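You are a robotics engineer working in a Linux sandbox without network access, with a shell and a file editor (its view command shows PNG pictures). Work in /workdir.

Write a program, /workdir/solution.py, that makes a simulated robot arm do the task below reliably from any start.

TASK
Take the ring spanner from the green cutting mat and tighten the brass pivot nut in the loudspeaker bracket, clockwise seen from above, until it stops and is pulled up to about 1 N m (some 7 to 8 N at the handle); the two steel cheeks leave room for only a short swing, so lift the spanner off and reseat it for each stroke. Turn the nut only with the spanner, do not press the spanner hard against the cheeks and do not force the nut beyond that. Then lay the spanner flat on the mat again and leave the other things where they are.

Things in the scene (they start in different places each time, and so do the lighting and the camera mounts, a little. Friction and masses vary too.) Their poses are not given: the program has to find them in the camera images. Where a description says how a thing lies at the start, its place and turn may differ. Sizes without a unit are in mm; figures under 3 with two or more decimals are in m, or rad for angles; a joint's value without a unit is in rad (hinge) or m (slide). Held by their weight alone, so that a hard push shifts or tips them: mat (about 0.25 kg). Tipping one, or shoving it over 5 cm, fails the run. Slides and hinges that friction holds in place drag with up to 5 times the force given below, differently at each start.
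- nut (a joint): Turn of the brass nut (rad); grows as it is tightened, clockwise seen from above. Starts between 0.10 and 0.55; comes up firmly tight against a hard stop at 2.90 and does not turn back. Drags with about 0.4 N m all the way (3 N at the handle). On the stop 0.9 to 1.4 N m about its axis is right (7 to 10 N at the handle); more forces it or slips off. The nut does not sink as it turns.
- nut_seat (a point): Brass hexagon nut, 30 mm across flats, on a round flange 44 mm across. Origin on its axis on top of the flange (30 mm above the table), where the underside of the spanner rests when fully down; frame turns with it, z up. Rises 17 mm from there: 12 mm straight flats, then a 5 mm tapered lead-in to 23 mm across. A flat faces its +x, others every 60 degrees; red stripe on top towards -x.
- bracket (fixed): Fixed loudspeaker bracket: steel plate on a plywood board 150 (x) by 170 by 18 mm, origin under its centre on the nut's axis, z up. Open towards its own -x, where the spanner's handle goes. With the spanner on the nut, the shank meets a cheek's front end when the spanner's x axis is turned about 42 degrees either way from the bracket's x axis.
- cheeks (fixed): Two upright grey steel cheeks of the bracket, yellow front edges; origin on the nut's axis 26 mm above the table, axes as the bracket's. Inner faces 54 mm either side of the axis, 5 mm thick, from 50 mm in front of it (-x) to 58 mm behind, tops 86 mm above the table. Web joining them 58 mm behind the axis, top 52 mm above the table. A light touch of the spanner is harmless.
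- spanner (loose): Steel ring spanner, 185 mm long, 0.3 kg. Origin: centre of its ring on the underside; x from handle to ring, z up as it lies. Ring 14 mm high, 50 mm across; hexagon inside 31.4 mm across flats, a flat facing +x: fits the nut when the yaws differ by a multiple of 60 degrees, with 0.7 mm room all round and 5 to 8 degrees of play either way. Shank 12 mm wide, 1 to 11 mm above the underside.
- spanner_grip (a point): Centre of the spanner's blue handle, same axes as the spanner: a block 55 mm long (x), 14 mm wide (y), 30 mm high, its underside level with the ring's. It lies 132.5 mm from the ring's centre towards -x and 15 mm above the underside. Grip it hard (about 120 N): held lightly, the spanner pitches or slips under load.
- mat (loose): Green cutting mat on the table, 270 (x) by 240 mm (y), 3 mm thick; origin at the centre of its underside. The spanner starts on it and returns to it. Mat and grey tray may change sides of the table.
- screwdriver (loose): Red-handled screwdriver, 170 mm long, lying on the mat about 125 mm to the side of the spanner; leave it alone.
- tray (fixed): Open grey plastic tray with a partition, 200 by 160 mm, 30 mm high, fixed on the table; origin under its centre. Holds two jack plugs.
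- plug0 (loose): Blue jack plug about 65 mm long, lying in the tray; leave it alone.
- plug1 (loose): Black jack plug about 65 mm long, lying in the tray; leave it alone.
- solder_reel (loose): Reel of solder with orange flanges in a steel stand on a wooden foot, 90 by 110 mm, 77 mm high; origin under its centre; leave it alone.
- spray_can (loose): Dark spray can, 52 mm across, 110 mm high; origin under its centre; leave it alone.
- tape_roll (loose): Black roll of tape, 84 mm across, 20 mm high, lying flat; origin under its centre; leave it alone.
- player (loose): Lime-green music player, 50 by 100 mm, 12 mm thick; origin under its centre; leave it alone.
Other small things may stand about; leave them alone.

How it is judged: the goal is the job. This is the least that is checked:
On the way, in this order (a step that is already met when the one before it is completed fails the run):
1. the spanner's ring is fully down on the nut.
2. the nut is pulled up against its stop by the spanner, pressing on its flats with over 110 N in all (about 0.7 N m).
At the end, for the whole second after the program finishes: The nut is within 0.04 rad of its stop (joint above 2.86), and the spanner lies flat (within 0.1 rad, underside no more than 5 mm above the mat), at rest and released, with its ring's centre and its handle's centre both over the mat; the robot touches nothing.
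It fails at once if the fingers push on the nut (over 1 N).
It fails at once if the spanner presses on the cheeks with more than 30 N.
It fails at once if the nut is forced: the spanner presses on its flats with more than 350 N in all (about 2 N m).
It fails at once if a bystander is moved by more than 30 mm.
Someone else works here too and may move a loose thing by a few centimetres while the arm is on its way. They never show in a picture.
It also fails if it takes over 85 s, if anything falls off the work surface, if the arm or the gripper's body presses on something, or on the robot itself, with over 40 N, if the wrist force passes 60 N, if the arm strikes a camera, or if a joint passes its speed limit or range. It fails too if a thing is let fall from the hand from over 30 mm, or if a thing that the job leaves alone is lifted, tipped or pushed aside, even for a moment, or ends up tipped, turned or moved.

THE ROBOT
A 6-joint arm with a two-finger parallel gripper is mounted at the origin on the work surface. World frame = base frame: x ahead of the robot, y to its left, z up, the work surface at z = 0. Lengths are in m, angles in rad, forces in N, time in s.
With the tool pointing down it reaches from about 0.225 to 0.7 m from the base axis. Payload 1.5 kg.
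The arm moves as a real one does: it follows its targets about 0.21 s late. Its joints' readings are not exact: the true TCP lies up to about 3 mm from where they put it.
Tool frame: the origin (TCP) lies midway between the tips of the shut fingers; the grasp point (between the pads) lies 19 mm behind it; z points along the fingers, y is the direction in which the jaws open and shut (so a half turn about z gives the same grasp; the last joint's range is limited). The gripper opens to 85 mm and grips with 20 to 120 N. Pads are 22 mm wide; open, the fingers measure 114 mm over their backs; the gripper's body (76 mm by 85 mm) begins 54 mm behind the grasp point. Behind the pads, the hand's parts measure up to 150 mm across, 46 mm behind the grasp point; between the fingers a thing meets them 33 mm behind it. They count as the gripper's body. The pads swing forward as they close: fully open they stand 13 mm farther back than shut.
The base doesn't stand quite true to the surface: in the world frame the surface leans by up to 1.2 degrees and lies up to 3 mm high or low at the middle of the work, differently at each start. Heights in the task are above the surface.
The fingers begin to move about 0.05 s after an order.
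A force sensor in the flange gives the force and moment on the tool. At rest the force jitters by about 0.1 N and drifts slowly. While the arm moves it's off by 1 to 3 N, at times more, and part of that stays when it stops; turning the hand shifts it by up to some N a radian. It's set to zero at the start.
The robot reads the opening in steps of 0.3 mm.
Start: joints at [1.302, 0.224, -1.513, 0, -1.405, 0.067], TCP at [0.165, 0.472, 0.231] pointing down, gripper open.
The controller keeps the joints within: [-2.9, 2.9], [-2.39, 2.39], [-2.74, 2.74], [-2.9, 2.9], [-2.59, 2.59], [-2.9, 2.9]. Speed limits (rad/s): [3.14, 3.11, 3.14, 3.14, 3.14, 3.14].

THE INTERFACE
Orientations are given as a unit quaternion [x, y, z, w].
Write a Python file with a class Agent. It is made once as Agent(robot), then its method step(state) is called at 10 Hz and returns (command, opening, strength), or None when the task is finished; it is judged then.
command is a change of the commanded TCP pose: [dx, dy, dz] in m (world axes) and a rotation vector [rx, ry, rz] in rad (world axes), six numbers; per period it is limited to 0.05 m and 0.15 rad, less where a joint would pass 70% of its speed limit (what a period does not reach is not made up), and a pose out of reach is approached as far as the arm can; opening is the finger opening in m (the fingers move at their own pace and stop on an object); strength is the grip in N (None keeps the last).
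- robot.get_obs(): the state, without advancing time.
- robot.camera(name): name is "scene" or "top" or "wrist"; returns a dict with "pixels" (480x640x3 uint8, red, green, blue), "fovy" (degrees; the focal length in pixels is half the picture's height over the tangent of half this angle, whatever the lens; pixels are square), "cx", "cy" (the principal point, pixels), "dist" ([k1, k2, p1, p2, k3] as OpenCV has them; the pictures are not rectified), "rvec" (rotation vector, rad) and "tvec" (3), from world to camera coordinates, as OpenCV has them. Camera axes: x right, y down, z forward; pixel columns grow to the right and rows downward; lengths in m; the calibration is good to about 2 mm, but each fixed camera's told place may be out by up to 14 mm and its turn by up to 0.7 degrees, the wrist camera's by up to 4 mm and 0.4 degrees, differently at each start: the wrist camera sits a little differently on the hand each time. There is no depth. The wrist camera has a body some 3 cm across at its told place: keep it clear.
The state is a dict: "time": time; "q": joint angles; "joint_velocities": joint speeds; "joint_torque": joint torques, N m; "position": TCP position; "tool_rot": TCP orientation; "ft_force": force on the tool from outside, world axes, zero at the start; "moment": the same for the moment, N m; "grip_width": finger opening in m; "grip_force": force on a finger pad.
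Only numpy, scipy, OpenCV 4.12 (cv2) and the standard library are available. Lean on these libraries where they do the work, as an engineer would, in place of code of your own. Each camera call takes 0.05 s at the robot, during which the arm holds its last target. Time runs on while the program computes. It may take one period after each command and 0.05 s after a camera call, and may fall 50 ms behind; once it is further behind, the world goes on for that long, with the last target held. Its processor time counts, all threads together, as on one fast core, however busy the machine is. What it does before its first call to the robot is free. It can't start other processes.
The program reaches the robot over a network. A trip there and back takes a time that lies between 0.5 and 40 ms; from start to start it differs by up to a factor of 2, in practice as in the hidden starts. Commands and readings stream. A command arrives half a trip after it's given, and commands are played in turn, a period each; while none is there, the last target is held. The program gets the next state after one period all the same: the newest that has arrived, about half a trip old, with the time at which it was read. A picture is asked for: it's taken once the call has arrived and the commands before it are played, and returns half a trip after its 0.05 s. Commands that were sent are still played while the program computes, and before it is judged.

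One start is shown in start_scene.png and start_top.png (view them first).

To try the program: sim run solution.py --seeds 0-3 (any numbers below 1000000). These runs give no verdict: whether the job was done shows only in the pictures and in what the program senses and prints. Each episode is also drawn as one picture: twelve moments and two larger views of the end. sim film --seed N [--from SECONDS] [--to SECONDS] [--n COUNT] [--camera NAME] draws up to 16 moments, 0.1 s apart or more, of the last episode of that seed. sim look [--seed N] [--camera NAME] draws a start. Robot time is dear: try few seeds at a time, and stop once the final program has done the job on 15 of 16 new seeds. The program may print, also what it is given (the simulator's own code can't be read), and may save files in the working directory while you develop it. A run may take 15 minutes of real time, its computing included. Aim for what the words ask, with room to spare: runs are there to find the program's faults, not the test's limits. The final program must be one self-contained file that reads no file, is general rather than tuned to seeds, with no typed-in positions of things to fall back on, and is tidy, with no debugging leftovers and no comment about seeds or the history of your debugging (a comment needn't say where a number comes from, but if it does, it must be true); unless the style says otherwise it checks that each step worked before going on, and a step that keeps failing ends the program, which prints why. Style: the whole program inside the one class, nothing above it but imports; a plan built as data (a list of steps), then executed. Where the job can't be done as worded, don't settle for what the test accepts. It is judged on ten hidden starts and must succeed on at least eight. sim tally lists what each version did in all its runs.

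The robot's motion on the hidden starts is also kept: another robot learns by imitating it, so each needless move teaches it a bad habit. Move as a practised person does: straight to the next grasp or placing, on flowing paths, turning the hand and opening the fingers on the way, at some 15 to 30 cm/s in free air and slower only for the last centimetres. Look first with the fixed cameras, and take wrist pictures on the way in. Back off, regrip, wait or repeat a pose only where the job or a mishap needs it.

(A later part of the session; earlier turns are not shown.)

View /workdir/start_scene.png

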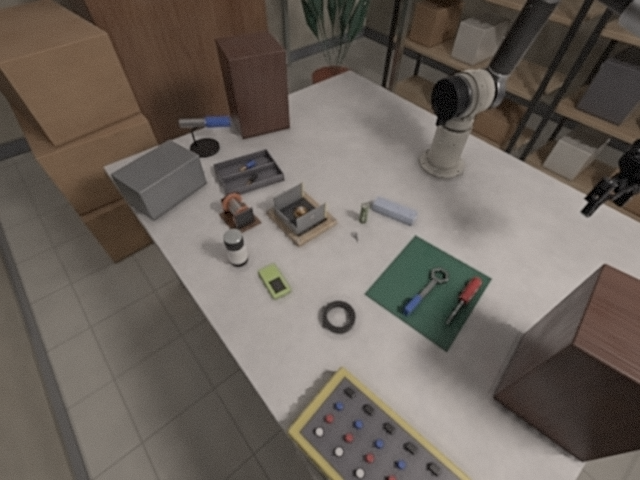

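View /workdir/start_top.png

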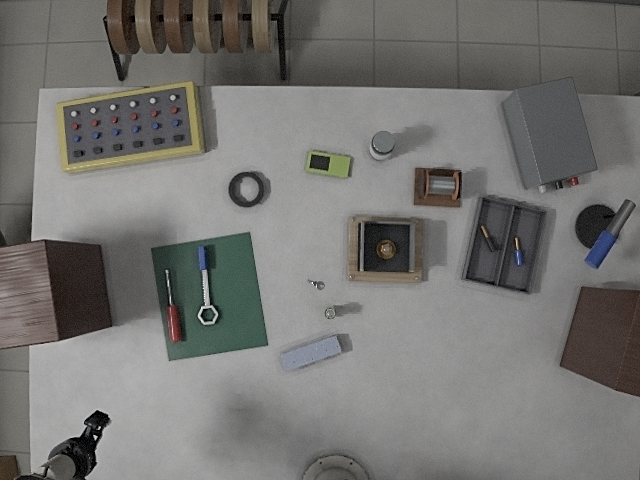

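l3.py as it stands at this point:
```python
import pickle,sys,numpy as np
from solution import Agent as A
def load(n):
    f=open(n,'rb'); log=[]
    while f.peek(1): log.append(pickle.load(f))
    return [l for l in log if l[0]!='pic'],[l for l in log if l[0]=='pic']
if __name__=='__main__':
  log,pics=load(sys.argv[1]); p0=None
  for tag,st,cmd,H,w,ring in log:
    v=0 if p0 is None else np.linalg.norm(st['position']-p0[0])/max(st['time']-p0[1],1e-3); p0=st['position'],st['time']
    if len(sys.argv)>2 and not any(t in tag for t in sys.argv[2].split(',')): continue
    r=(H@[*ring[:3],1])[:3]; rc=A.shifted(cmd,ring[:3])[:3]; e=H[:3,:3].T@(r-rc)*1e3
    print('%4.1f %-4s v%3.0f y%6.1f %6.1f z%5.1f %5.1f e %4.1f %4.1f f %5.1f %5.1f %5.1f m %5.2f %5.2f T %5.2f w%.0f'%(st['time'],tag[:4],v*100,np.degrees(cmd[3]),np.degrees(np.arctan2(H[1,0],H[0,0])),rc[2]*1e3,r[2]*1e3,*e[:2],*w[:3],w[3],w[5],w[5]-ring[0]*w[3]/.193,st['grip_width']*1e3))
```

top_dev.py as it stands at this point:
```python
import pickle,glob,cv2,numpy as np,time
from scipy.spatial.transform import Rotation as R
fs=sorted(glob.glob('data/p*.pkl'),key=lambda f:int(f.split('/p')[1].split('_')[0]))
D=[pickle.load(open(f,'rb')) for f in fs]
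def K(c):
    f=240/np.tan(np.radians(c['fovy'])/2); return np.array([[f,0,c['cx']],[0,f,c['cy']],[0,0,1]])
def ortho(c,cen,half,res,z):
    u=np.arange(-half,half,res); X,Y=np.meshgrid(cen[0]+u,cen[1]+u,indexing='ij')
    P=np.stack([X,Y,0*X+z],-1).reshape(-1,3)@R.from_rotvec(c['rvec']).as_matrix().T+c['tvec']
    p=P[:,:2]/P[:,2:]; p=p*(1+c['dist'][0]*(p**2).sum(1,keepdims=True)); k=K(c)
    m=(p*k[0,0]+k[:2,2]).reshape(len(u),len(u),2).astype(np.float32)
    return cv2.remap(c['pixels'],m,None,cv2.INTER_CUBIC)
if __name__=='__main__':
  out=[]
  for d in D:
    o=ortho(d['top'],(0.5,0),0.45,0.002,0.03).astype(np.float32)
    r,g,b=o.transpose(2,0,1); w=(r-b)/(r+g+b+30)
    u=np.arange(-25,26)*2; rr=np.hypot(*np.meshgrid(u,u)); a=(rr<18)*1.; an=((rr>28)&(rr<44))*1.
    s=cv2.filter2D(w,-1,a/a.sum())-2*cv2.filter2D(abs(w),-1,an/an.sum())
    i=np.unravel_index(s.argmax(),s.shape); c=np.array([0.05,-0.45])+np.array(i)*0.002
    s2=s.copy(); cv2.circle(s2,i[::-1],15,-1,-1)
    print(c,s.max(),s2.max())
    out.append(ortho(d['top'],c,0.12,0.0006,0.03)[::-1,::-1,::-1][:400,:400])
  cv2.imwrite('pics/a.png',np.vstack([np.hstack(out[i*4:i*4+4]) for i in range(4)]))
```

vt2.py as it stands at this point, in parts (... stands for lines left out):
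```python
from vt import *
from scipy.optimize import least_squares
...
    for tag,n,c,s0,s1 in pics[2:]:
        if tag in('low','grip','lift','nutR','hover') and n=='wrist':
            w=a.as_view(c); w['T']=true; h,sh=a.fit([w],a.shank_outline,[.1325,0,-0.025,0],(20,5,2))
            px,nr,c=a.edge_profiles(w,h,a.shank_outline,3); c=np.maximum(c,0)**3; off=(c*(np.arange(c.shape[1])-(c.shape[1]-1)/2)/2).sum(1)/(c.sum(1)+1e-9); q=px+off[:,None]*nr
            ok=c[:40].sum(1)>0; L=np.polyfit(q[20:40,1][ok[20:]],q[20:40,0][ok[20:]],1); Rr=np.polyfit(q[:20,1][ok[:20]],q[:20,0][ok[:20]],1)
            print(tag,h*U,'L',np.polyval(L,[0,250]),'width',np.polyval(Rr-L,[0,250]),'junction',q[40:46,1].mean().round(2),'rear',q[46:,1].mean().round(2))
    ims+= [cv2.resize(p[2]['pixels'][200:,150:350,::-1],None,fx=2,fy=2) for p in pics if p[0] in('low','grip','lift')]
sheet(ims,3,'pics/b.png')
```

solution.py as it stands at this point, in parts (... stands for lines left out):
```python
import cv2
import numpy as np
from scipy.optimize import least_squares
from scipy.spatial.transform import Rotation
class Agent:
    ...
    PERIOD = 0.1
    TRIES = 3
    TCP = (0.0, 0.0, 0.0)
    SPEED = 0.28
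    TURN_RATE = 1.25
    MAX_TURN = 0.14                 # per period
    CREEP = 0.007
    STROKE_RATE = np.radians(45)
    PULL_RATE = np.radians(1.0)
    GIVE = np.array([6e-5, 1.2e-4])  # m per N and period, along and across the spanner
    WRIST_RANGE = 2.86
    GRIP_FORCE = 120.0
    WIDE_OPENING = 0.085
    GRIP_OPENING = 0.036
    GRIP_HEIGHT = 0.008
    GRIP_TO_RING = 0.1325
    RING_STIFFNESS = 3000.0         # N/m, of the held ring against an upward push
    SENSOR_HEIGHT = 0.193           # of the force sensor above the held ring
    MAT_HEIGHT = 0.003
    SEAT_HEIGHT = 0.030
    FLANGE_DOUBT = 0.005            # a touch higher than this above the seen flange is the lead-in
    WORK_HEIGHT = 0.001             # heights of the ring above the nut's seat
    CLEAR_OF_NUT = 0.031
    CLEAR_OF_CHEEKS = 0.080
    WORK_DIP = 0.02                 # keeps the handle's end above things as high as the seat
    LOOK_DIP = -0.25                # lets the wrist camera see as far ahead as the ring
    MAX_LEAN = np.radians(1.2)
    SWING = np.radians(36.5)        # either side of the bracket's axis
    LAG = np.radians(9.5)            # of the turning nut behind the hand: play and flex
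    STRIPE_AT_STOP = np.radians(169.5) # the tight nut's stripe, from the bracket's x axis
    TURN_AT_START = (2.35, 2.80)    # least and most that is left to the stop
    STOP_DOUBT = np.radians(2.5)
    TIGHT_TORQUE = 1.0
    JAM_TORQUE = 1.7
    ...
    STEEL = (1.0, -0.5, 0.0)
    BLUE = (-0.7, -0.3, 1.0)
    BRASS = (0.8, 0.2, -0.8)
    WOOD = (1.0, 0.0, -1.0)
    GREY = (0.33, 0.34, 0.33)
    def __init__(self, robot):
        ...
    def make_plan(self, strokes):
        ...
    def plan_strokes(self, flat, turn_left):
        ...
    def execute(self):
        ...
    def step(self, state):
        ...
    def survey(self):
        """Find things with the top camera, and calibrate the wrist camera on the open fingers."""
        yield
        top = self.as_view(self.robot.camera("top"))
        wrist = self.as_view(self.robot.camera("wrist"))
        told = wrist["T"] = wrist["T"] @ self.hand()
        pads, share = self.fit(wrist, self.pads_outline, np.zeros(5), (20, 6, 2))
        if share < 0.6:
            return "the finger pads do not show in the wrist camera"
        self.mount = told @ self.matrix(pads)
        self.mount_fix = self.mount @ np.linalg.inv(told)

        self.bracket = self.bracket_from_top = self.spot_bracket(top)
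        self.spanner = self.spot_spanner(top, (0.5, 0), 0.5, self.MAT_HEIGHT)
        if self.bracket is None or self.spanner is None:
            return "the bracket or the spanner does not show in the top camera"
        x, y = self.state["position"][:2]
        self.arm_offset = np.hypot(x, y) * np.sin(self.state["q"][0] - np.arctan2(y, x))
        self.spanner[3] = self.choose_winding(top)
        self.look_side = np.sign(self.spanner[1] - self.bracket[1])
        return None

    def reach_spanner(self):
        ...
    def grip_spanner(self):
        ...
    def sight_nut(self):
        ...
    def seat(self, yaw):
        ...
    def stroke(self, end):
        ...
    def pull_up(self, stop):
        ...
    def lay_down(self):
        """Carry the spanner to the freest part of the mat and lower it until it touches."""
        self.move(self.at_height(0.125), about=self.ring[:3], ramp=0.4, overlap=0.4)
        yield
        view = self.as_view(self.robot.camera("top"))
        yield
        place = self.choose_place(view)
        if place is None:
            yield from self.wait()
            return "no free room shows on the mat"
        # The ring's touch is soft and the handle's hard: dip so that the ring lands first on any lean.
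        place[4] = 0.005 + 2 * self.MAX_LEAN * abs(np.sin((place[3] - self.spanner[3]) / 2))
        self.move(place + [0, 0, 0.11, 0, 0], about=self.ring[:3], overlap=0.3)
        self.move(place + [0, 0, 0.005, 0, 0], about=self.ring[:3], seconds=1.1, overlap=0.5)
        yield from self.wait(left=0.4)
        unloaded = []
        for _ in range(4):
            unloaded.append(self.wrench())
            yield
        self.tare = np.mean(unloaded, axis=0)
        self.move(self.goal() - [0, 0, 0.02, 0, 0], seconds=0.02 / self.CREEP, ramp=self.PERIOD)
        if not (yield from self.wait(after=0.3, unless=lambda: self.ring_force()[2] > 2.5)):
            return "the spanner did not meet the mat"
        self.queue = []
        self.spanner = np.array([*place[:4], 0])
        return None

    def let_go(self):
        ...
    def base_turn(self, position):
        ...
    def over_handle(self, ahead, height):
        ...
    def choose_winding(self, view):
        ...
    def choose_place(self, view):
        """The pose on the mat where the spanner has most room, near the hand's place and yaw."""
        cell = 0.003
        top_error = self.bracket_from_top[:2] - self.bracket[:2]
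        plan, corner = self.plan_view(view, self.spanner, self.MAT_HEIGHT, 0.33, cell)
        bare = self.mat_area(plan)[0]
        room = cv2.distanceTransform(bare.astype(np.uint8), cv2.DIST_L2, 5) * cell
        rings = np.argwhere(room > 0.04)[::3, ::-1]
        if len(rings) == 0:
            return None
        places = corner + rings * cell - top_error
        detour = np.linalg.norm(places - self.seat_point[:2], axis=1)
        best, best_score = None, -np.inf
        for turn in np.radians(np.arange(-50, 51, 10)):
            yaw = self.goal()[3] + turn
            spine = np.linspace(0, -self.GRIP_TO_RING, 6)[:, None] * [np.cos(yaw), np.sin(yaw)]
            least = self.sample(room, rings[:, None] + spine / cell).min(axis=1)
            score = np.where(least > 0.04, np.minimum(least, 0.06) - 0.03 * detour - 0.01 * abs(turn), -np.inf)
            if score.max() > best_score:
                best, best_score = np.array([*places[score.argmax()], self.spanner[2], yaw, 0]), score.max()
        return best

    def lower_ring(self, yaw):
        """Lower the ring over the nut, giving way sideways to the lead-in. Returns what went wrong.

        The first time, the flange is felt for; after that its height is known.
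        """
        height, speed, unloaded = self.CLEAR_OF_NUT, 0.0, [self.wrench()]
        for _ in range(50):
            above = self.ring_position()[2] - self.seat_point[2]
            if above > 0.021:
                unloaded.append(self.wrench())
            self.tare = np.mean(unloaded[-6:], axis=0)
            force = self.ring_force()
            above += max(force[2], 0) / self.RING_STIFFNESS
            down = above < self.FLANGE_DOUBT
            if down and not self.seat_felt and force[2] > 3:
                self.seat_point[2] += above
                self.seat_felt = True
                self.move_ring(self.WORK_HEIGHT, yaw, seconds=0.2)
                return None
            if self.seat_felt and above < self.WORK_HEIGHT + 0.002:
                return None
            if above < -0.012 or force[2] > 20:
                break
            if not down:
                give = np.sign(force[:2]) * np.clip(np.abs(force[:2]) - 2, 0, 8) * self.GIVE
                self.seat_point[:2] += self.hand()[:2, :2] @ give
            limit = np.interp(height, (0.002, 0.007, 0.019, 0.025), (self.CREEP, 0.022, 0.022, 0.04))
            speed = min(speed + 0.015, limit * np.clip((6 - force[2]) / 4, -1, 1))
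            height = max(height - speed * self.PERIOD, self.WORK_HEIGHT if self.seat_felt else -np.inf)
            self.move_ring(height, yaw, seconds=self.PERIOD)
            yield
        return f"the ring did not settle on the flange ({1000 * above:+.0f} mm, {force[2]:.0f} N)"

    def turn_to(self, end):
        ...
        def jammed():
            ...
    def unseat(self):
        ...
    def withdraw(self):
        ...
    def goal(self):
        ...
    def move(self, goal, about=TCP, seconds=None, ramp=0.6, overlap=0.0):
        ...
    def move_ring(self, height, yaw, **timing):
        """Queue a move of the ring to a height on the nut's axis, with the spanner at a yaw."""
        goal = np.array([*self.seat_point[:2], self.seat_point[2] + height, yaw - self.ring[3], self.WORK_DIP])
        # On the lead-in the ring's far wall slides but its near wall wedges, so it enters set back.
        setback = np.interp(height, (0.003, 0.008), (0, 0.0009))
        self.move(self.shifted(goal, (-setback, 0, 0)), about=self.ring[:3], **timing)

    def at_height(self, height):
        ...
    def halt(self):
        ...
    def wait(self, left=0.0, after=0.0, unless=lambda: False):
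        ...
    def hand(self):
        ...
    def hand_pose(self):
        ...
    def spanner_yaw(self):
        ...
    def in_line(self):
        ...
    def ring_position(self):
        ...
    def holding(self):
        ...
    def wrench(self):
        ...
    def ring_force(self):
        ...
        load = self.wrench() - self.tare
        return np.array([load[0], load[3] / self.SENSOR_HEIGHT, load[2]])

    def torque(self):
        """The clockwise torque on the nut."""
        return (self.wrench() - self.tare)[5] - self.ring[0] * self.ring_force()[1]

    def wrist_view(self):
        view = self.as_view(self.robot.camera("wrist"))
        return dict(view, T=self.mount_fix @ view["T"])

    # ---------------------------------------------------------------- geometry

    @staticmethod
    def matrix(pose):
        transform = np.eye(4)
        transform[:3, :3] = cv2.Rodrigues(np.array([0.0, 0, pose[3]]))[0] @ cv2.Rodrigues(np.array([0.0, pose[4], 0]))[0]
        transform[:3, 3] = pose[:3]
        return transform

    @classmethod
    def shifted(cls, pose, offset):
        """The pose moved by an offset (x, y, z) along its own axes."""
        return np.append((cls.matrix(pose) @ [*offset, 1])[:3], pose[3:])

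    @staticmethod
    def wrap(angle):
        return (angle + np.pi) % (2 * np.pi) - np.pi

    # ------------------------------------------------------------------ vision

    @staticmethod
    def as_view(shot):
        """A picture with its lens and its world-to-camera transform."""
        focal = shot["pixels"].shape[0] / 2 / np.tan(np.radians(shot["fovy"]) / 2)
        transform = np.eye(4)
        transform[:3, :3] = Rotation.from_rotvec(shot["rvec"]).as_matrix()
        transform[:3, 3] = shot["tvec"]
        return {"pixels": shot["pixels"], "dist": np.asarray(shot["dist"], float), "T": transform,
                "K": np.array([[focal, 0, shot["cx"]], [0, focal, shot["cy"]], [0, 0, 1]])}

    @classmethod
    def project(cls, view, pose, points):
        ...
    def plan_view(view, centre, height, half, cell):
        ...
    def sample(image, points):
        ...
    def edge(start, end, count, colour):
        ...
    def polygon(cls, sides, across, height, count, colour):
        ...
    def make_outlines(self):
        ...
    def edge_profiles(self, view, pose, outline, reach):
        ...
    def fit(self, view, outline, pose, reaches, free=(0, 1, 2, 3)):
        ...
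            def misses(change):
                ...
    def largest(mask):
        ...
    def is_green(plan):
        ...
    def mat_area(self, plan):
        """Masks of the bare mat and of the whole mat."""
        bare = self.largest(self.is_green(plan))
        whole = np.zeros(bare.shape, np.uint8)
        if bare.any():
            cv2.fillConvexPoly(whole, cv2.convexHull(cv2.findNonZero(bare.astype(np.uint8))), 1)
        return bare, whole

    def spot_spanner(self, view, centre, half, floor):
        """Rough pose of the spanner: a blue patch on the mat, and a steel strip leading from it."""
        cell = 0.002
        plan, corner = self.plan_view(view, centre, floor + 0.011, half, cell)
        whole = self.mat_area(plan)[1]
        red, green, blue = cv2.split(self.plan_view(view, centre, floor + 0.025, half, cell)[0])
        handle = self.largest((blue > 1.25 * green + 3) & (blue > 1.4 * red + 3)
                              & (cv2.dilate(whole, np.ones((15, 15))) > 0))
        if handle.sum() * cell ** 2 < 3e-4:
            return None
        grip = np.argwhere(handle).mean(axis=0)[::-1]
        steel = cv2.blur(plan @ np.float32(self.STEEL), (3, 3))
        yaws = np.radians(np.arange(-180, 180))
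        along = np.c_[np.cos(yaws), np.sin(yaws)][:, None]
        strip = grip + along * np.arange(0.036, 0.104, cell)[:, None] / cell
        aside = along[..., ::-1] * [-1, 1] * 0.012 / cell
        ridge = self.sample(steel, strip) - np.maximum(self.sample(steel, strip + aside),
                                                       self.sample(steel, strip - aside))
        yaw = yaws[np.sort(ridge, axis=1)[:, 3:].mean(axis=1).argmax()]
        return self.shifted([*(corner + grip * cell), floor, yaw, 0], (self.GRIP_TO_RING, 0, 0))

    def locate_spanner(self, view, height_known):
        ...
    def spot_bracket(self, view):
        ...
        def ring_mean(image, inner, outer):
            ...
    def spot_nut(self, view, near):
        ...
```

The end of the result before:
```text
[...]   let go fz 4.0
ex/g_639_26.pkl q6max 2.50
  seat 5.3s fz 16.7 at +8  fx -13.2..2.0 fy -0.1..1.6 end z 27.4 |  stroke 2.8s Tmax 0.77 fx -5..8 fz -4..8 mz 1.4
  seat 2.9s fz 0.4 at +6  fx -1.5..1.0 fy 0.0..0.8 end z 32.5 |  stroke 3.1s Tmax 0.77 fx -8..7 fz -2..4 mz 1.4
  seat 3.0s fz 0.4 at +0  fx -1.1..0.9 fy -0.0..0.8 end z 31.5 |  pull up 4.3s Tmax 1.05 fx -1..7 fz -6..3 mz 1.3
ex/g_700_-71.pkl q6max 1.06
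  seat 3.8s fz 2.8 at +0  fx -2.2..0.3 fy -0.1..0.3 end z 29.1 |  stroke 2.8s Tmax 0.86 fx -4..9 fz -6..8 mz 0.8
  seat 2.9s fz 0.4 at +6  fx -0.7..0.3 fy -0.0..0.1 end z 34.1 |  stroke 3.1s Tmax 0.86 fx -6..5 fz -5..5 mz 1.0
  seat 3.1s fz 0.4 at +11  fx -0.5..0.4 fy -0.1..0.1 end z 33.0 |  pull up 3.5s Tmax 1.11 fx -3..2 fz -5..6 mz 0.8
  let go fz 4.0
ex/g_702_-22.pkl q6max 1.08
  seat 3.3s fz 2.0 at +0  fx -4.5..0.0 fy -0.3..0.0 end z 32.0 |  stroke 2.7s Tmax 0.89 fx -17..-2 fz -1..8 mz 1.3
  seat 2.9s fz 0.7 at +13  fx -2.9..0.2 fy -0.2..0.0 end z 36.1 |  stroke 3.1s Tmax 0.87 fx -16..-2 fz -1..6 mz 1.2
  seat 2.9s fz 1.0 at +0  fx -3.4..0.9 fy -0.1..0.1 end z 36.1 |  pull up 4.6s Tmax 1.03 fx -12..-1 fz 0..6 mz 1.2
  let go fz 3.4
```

```bash
cd /workdir; cat > mt.py <<'E'
from l3 import *
import glob,cv2
a=A(None); ims=[]
for n in sorted(glob.glob('ex/g_*')+glob.glob('old/g_*')):
    log,pics=load(n); p=[p for p in pics if 'lay' in p[1]]
    if not p: continue
    s=a.spot_spanner(a.as_view(pics[0][3]),(0.5,0),0.5,0.003); plan,c=a.plan_view(a.as_view(p[0][3]),s,0.003,0.33,0.003); b,w=a.mat_area(plan)
    im=plan[:,:,::-1].astype(np.uint8).copy(); cv2.drawContours(im,cv2.findContours(b.astype(np.uint8),cv2.RETR_LIST,1)[0],-1,(0,0,255),1); ims.append(cv2.resize(im,(440,440)))
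    if '639' in n: print(plan[90:130:6,70:150:8].astype(int).reshape(7,-1))
while len(ims)%4: ims.append(ims[0]*0)
cv2.imwrite('pics/a.png',np.vstack([np.hstack(ims[i:i+4]) for i in range(0,len(ims),4)]))
E
python3 mt.py
```

View /workdir/pics/a.png

```text
[[147 147 147 149 149 149 143 144 144 147 148 148  75  92  85  71  89  82
   71  89  82  70  88  81  73  91  83  70  90  82]
 [143 144 143 144 144 144 146 146 146 147 147 147  78  94  88  75  92  85
   79  95  89  75  92  85  79  97  90  75  94  87]
 [142 142 142 145 146 146 145 145 145 145 146 145  83  98  92  82  98  92
   87 101  95  78  95  89  80  97  90  76  93  87]
 [141 142 141 147 147 147 145 146 146 146 147 146  84  99  93  83  98  92
   78  94  88  81  97  90  82  99  92  82  98  92]
 [142 143 142 142 142 142 142 143 142 140 142 141  82  97  91  78  94  87
   81  96  90  84  99  93  86 101  95  89 103  97]
 [144 144 144 135 135 135 130 130 130 125 129 128  80  93  87  82  96  90
   81  94  89  84  98  92  91 104  99  94 107 102]
 [136 136 136 128 128 128 115 116 115  85  90  88  74  86  81  80  91  87
   84  95  90  86  98  94  90 102  97  98 109 105]]
```

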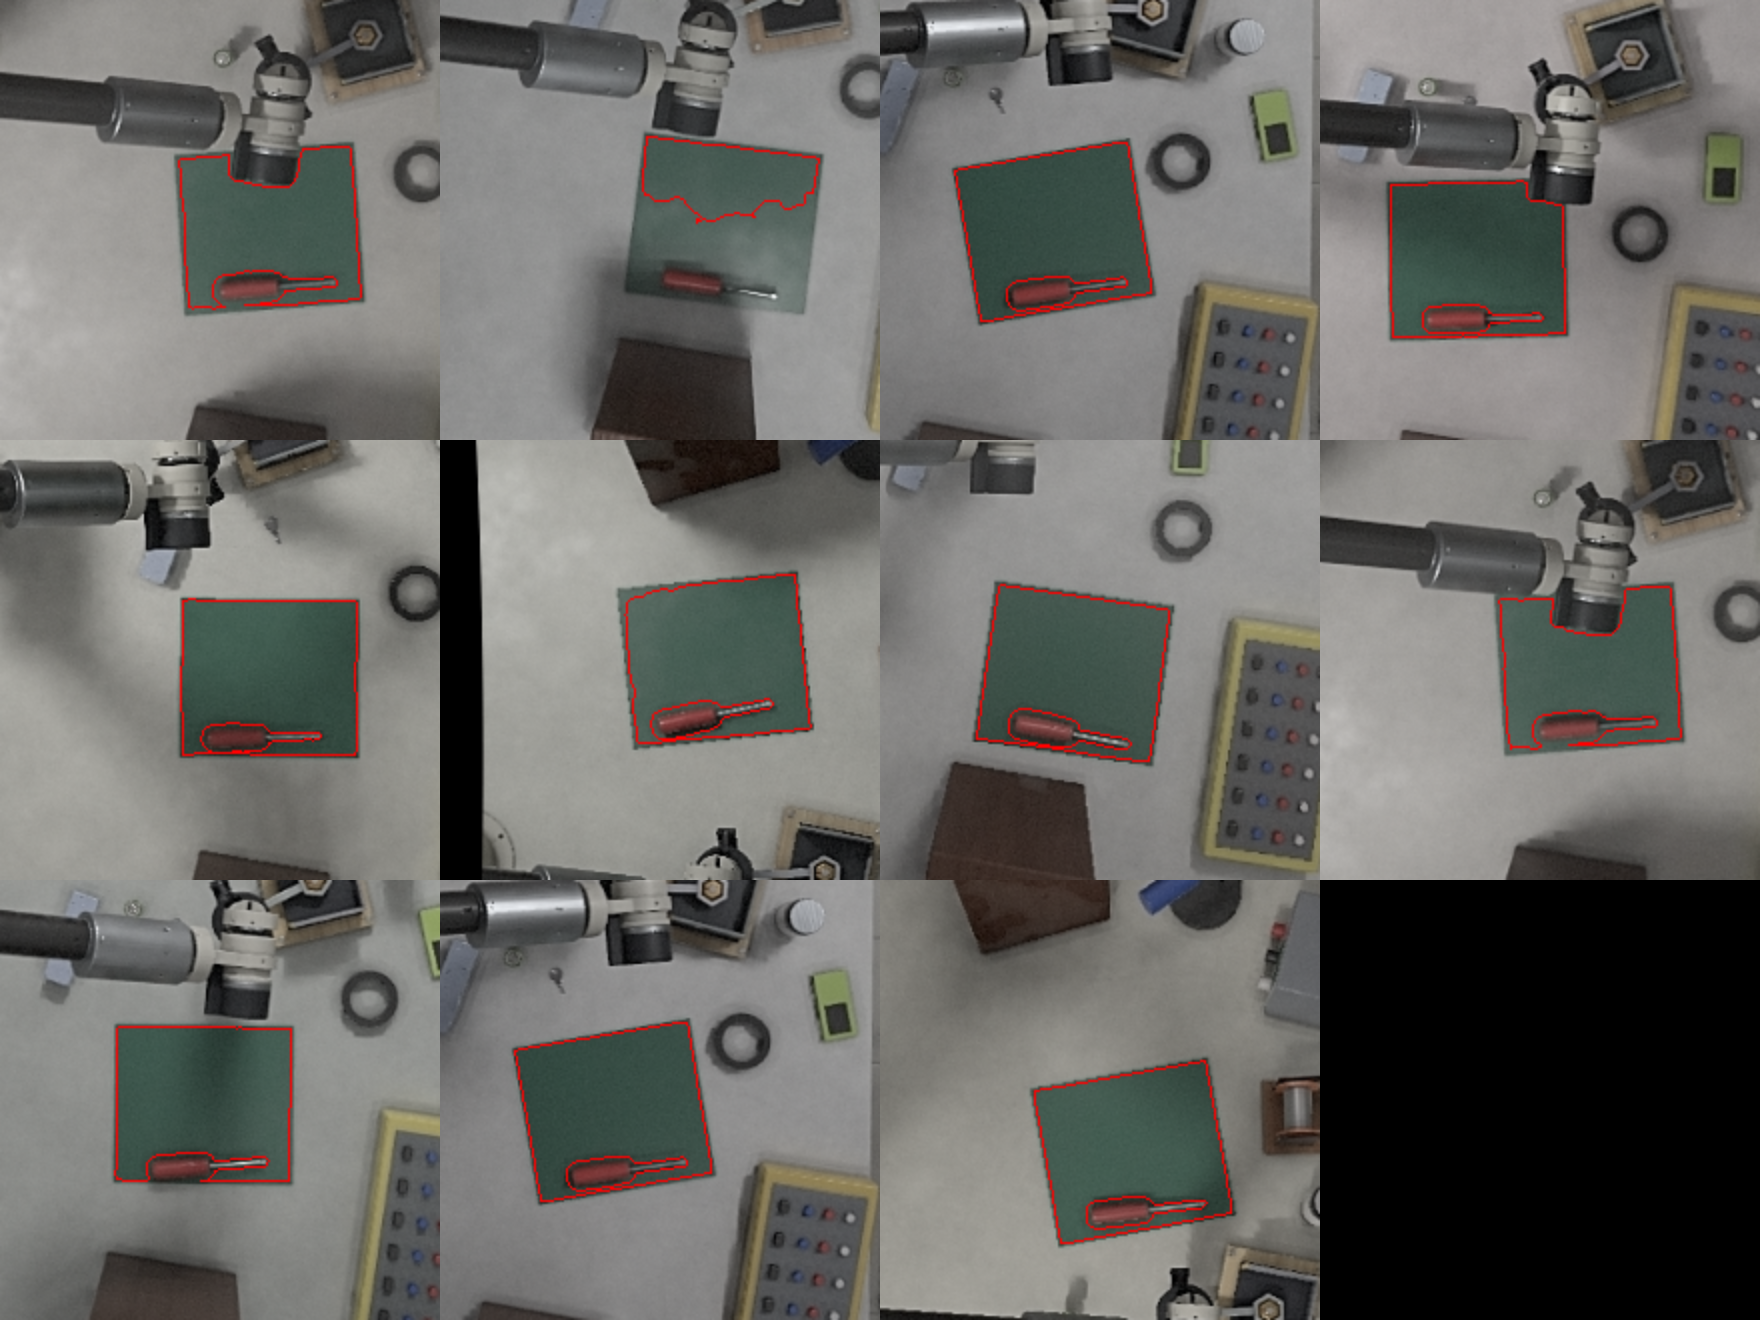

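```bash
cd /workdir; python3 - <<'E'
s=open('solution.py').read()
def rep(a,b,n=1):
    global s
    assert s.count(a)==n,(a,s.count(a))
    s=s.replace(a,b)
i=s.index("    @staticmethod\n    def largest"); j=s.index("        whole = np.zeros(bare.shape")
s=s[:i]+'''    @staticmethod
    def strongest(mask, weight):
        """The connected patch of a mask that holds the most weight."""
        count, labels = cv2.connectedComponents(mask.astype(np.uint8))
        totals = np.bincount(labels[mask], weight[mask], count)
        return mask & (labels == totals.argmax())

    def mat_area(self, plan):
        """Masks of the bare mat and of the whole mat. Glare adds white, so colours are told by differences."""
        red, green, blue = cv2.split(cv2.blur(plan, (3, 3)))
        bare = self.strongest((green > red + 6) & (blue > red + 2) & (green > blue + 1), green - blue)
'''+s[j:]
rep('''        handle = self.largest((blue > 1.25 * green + 3) & (blue > 1.4 * red + 3)
                              & (cv2.dilate(whole, np.ones((15, 15))) > 0))
''','''        blueness = blue - np.maximum(red, green)
        on_mat = cv2.dilate(whole, np.ones((15, 15))) > 0
        handle = self.strongest(on_mat & (blueness > 0.12 * blue + 4), blueness)
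''')
rep('''        if place is None:
            yield from self.wait()
            return "no free room shows on the mat"
''','')
rep('''        """The pose on the mat where the spanner has most room, near the hand's place and yaw."""
''','''        """The pose on the mat where the spanner has most room, near the hand's place and yaw.

        If no room shows, it goes back where it lay, end for end if that is the shorter turn.
        """
        middle = self.shifted(self.spanner, (-self.GRIP_TO_RING / 2, 0, 0))
        middle[3] = self.goal()[3] + self.wrap(2 * (middle[3] - self.goal()[3])) / 2
        best, best_score = self.shifted(middle, (self.GRIP_TO_RING / 2, 0, 0)), -np.inf

''')
rep("        if len(rings) == 0:\n            return None\n","        if len(rings) == 0:\n            return best\n")
rep("        best, best_score = None, -np.inf\n","")
rep("(self.CREEP, 0.022, 0.022, 0.04)","(self.CREEP, 0.018, 0.018, 0.04)")
rep("(0, 0.0009)","(0, 0.0012)")
open('solution.py','w').write(s)
E
python3 mt.py >/dev/null; cat > st.py <<'E'
from l3 import *
from top_dev import D
import glob,cv2
np.set_printoptions(precision=1,suppress=True); U=np.array([1e3,1e3,1e3,57.3,1])
a=A(None); ims=[]
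for d in D:
    v=a.as_view(d['top']); print(a.spot_spanner(v,(0.5,0),0.5,0.003)*U)
    plan,c=a.plan_view(v,(0.5,0),0.014,0.5,0.002); b,w=a.mat_area(plan); im=plan[:,:,::-1].astype(np.uint8).copy(); cv2.drawContours(im,cv2.findContours(b.astype(np.uint8),cv2.RETR_LIST,1)[0],-1,(0,0,255),1); ims.append(im[:,100:400])
cv2.imwrite('pics/b.png',np.vstack([np.hstack(ims[i:i+6]+[ims[0]*0]*(6-len(ims[i:i+6]))) for i in range(0,16,6)]))
for n in sorted(glob.glob('old/g_*')):
    log,pics=load(n); a=A(None); it=iter([p[3] for p in pics[:2]])
    class R:
        def camera(s,n): return next(it)
    a.robot=R(); a.state=pics[0][4]; list(a.survey()); out=[]
    for p in pics:
        if 'reach' in p[1]:
            v=a.as_view(p[3]); v['T']=a.mount_fix@v['T']; r=a.locate_spanner(v,False)[0]; out.append(None if r is None else (r*U)[:4])
    print(*out)
E
python3 st.py
```

View /workdir/pics/a.png

View /workdir/pics/b.png

```text
[ 426.5 -277.2    3.   168.     0. ]
[ 572. -345.    3.  -40.    0.]
[600.9 167.9   3.    6.    0. ]
[ 479.3 -376.9    3.     0.     0. ]
[ 413.1 -349.4    3.   154.     0. ]
[572.9 225.2   3.   12.    0. ]
[ 298.3 -304.1    3.   168.     0. ]
[441.  275.7   3.  132.    0. ]
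[ 476.6 -303.8    3.  -175.     0. ]
[ 435.9 -414.4    3.  -125.     0. ]
[381.9 248.4   3.  160.    0. ]
[406.4 265.8   3.  164.    0. ]
[545.5 318.6   3.   32.    0. ]
[442.6 373.1   3.  176.    0. ]
[585.9 395.    3.  -12.    0. ]
[629.6 243.1   3.  -19.    0. ]
[401.7 249.    2.  160.1] [400.8 247.6  -3.5 160.1] [400.  247.6  -4.1 160. ]
[ 298.4 -297.4    4.4  167.2] [ 298.  -297.2    3.3  167.2] [ 298.  -297.4    2.6  167.2]
[587.4 376.3   3.9 -16.1] [587.9 382.3   4.  -13. ] [587.6 383.2   3.6 -13. ]
[407.6 255.4   5.5 164.7] [407.1 256.1   6.6 164.5] [406.8 256.5   5.6 164.4]
[429.3 356.1   4.8 178.4] [428.6 356.1   6.6 178.2] [428.4 355.8   4.3 178.2]
[542.4 304.   -0.9  31.4] [541.7 304.1  -1.1  31.5] [541.6 304.4  -0.9  31.5]
[635.  229.4  -0.8 -19.8] [634.8 229.6  -0.3 -19.6] [634.6 229.9  -1.1 -19.5]
[ 461.8 -309.8    6.5 -176.2] [ 461.4 -309.2    6.  -176.5] [ 461.6 -309.3    2.5 -176.5]
```

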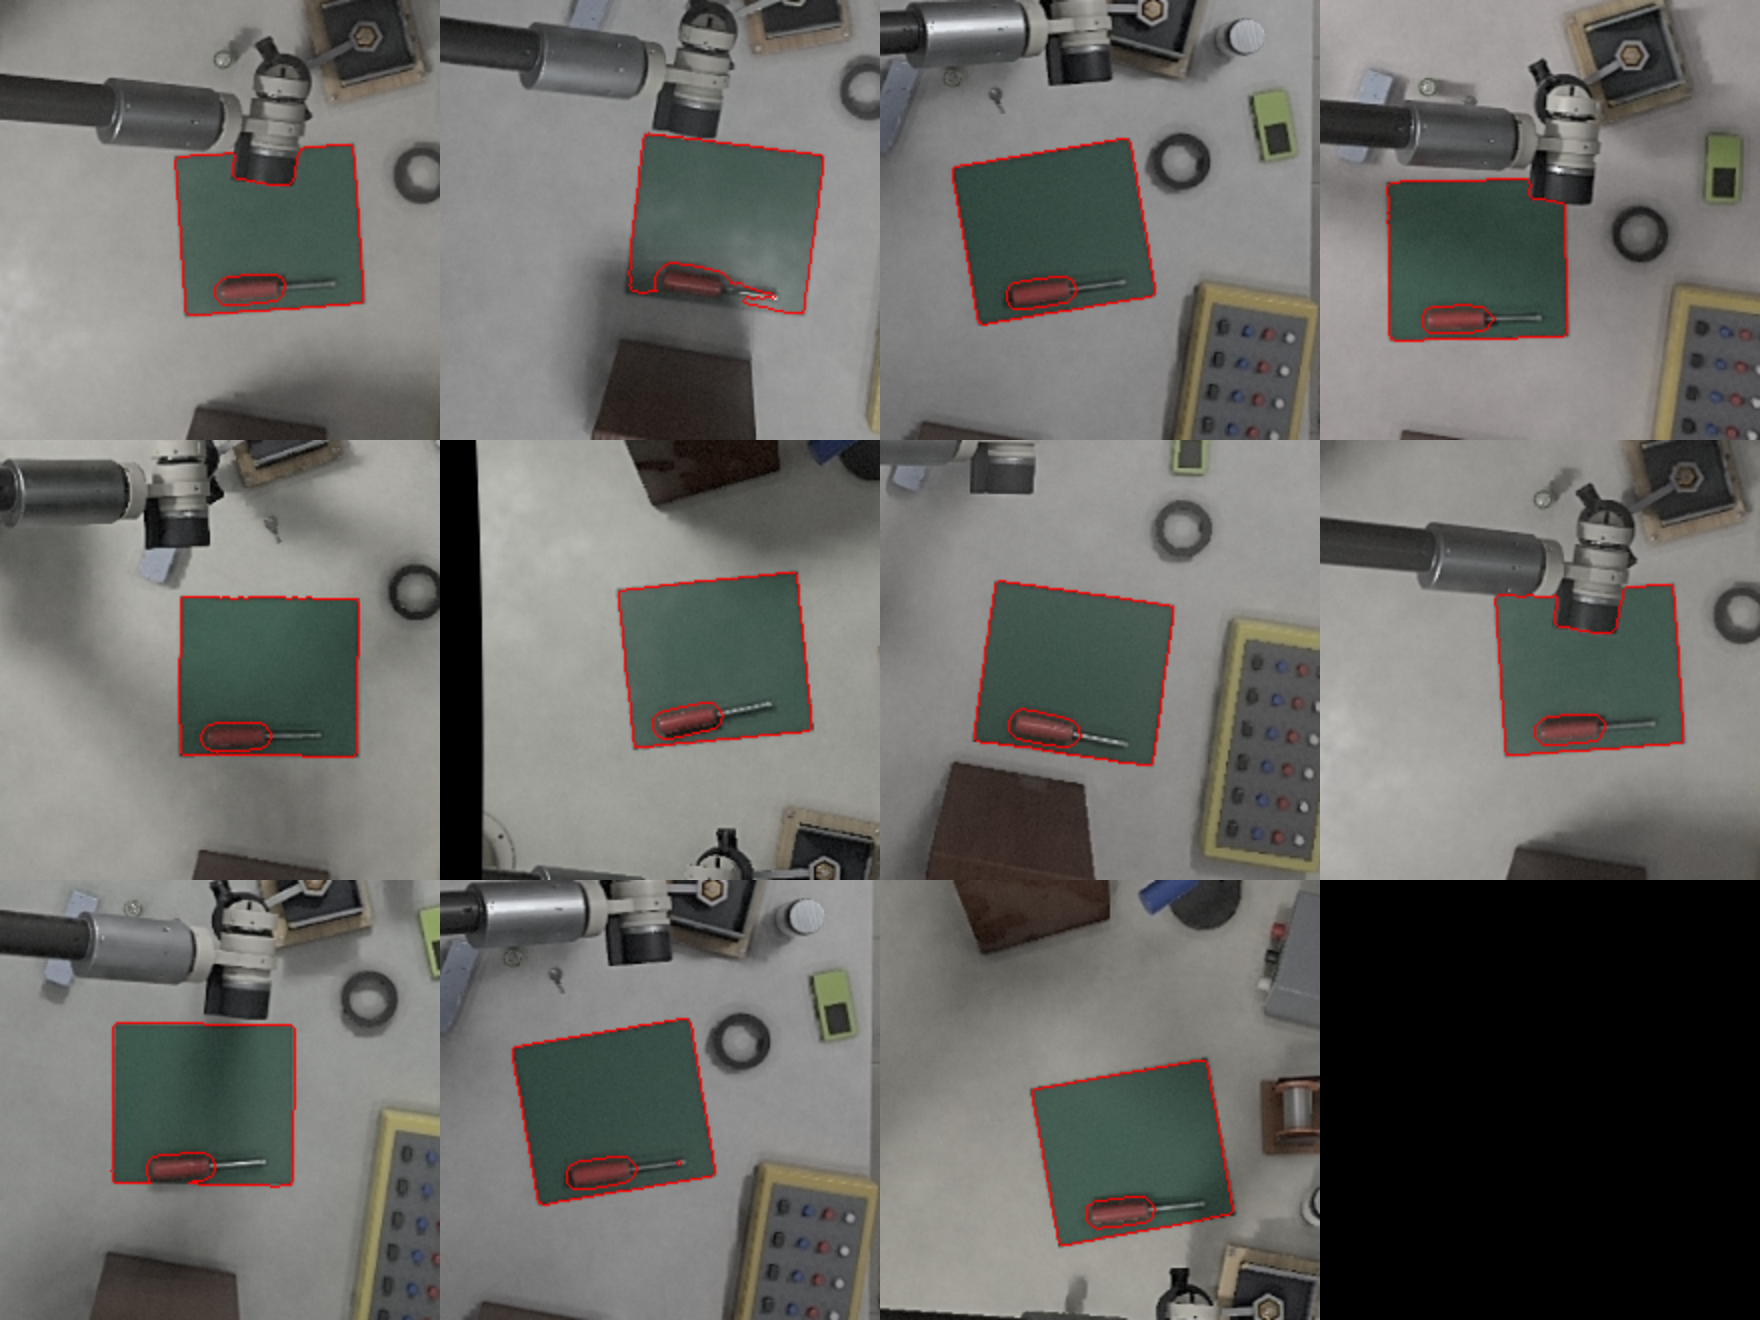

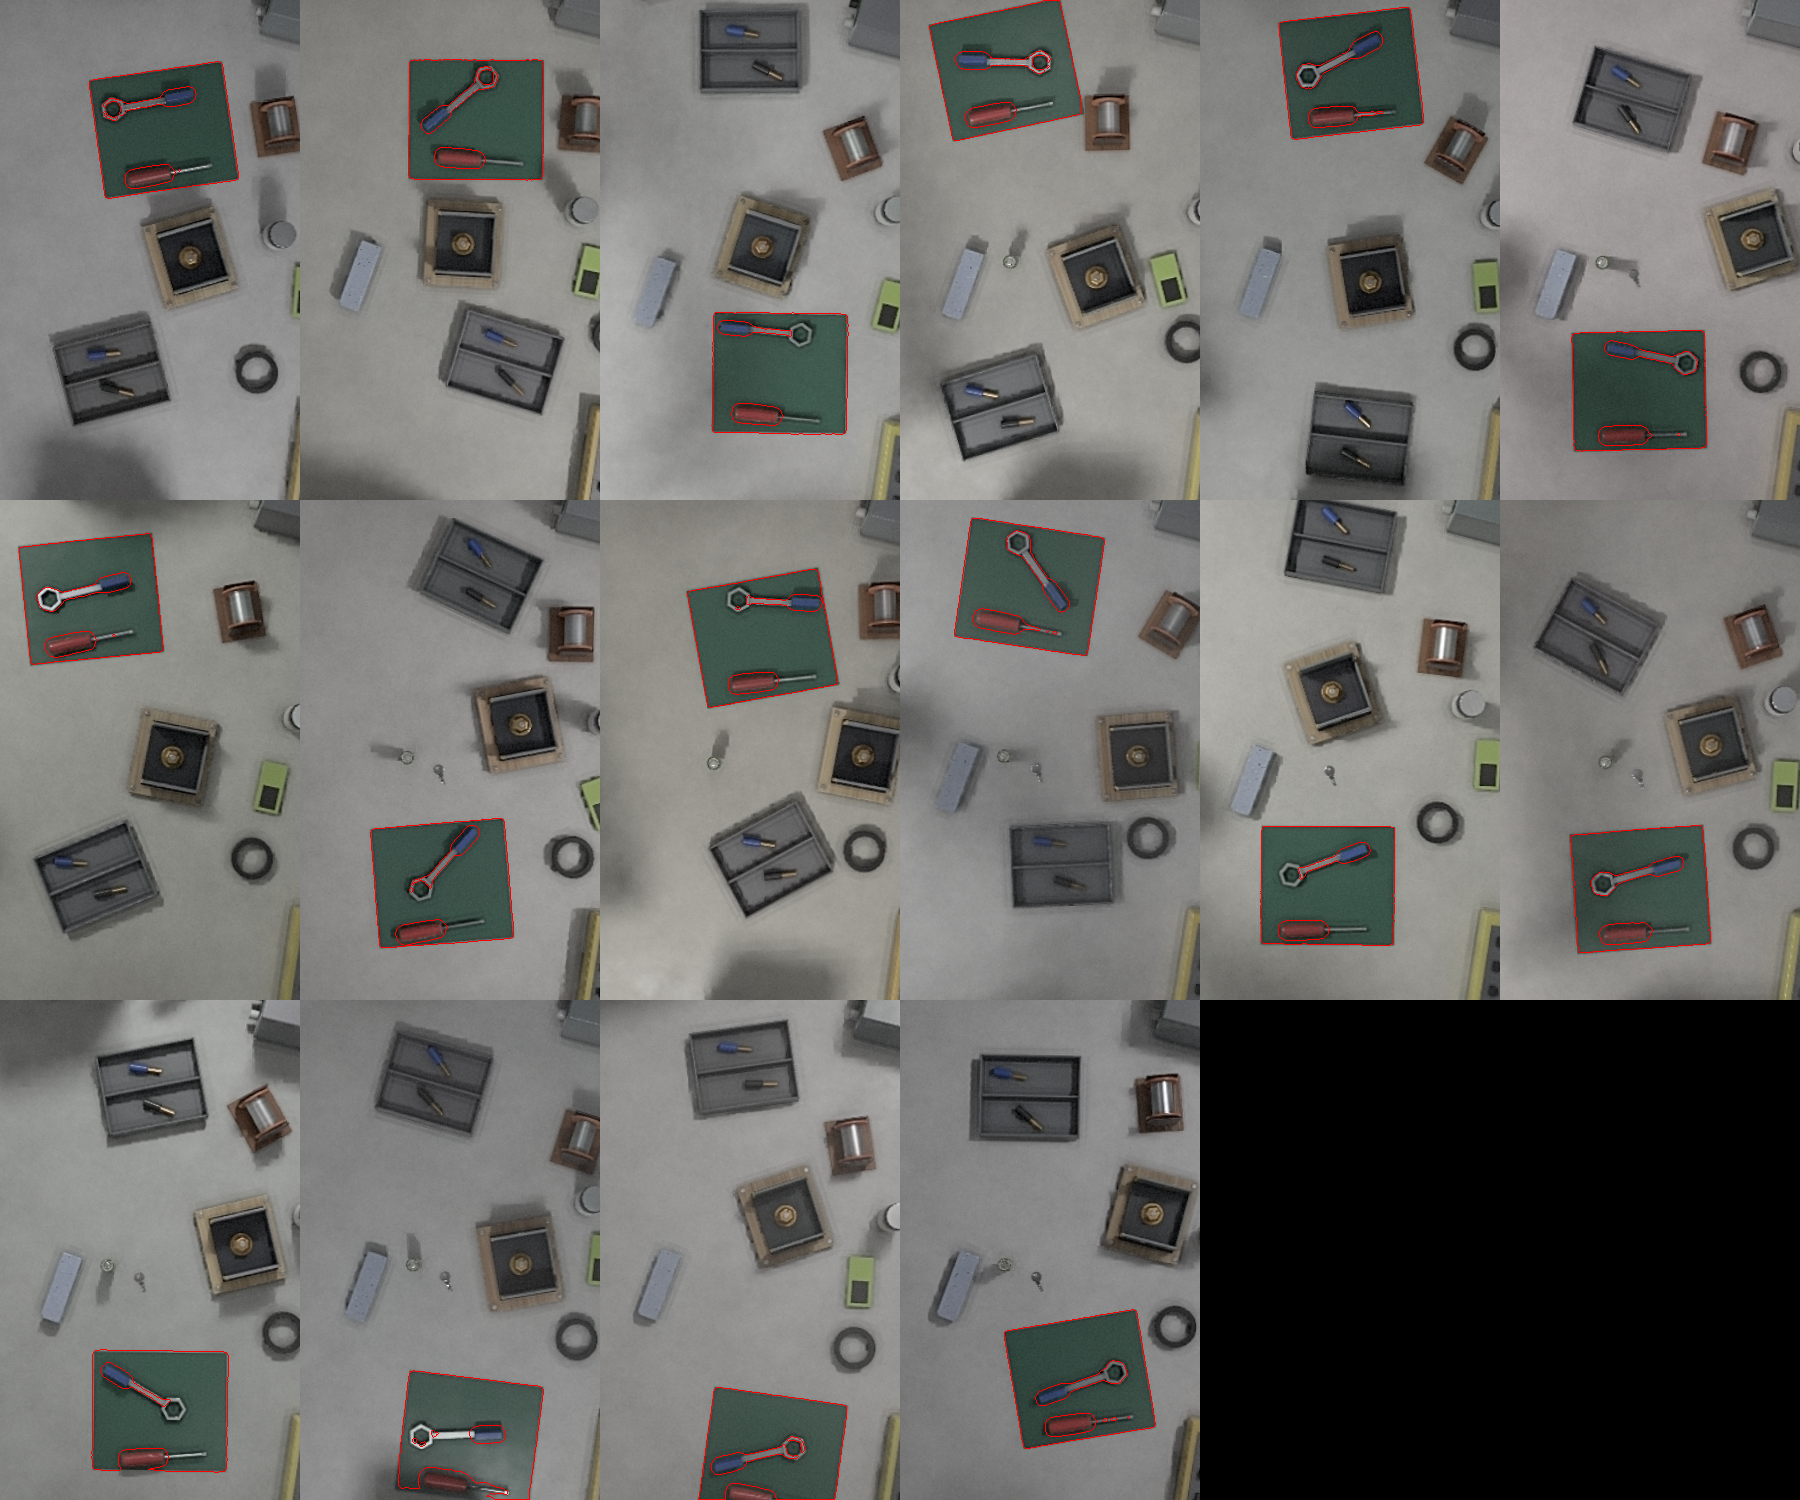

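```bash
cd /workdir; python3 - <<'E'
s=open('solution.py').read()
def rep(a,b,n=1):
    global s
    assert s.count(a)==n,(a,s.count(a))
    s=s.replace(a,b)
rep('''        bare = self.strongest((green > red + 6) & (blue > red + 2) & (green > blue + 1), green - blue)
''','''        tinted = (green > red + 6) & (blue > red + 2) & (green > blue + 1)
        thin_and_bright = cv2.morphologyEx(red, cv2.MORPH_TOPHAT, np.ones((7, 7))) > 12
        bare = self.strongest(tinted & ~thin_and_bright, green - blue)
''')
rep('self.as_view(self.robot.camera("top"))','self.top_view()',2)
rep('''    def wrist_view(self):
''','''    def top_view(self):
        """The top camera's picture, white-balanced on the table, which fills most of it."""
        view = self.as_view(self.robot.camera("top"))
        table = np.median(view["pixels"][::8, ::8], axis=(0, 1))
        return dict(view, pixels=cv2.transform(view["pixels"], np.diag(table.mean() / table)))

    def wrist_view(self):
        """The wrist camera's picture, with the error of its mount taken out."""
''')
open('solution.py','w').write(s)
E
cat > wb.py <<'E'
from solution import Agent
def tv(c):
    class R:
        def camera(s,n): return c
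    return Agent(R()).top_view()
E
sed -i "s/a.as_view(p\[0\]\[3\])/tv(p[0][3])/; 1a from wb import tv" mt.py; sed -i "s/v=a.as_view(d\['top'\]); print(a.spot_spanner(v,(0.5,0),0.5,0.003)\*U)/v=tv(d['top']); print(a.spot_spanner(v,(0.5,0),0.5,0.003)*U,a.spot_bracket(v)*U,np.median(d['top']['pixels'][::8,::8],axis=(0,1)))/; 1a from wb import tv" st.py; python3 mt.py > /dev/null; python3 st.py
```

View /workdir/pics/a.png

```text
[ 426.4 -277.1    3.   168.     0. ] [580.4  12.3   0.  -16.6   0. ] [110. 108. 106.]
[ 572.3 -345.     3.   -40.     0. ] [526.  -12.8   0.    3.1   0. ] [120. 118. 114.]
[601. 168.   3.   6.   0.] [525.8  -6.4   0.   17.9   0. ] [121. 120. 114.]
[ 479.1 -378.8    3.    -1.     0. ] [594.3  50.8   0.  -19.8   0. ] [121. 118. 114.]
[ 412.7 -349.1    3.   154.     0. ] [540.9  61.1   0.   -9.2   0. ] [110. 109. 104.]
[572.1 225.    3.   12.    0. ] [705.7 -22.9   0.  -17.6   0. ] [111.5 108.  104. ]
Traceback (most recent call last):
  File "/workdir/st.py", line 8, in <module>
    v=tv(d['top']); print(a.spot_spanner(v,(0.5,0),0.5,0.003)*U,a.spot_bracket(v)*U,np.median(d['top']['pixels'][::8,::8],axis=(0,1)))
                                                                ~~~~~~~~~~~~~~~~~^~
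TypeError: unsupported operand type(s) for *: 'NoneType' and 'float'
```

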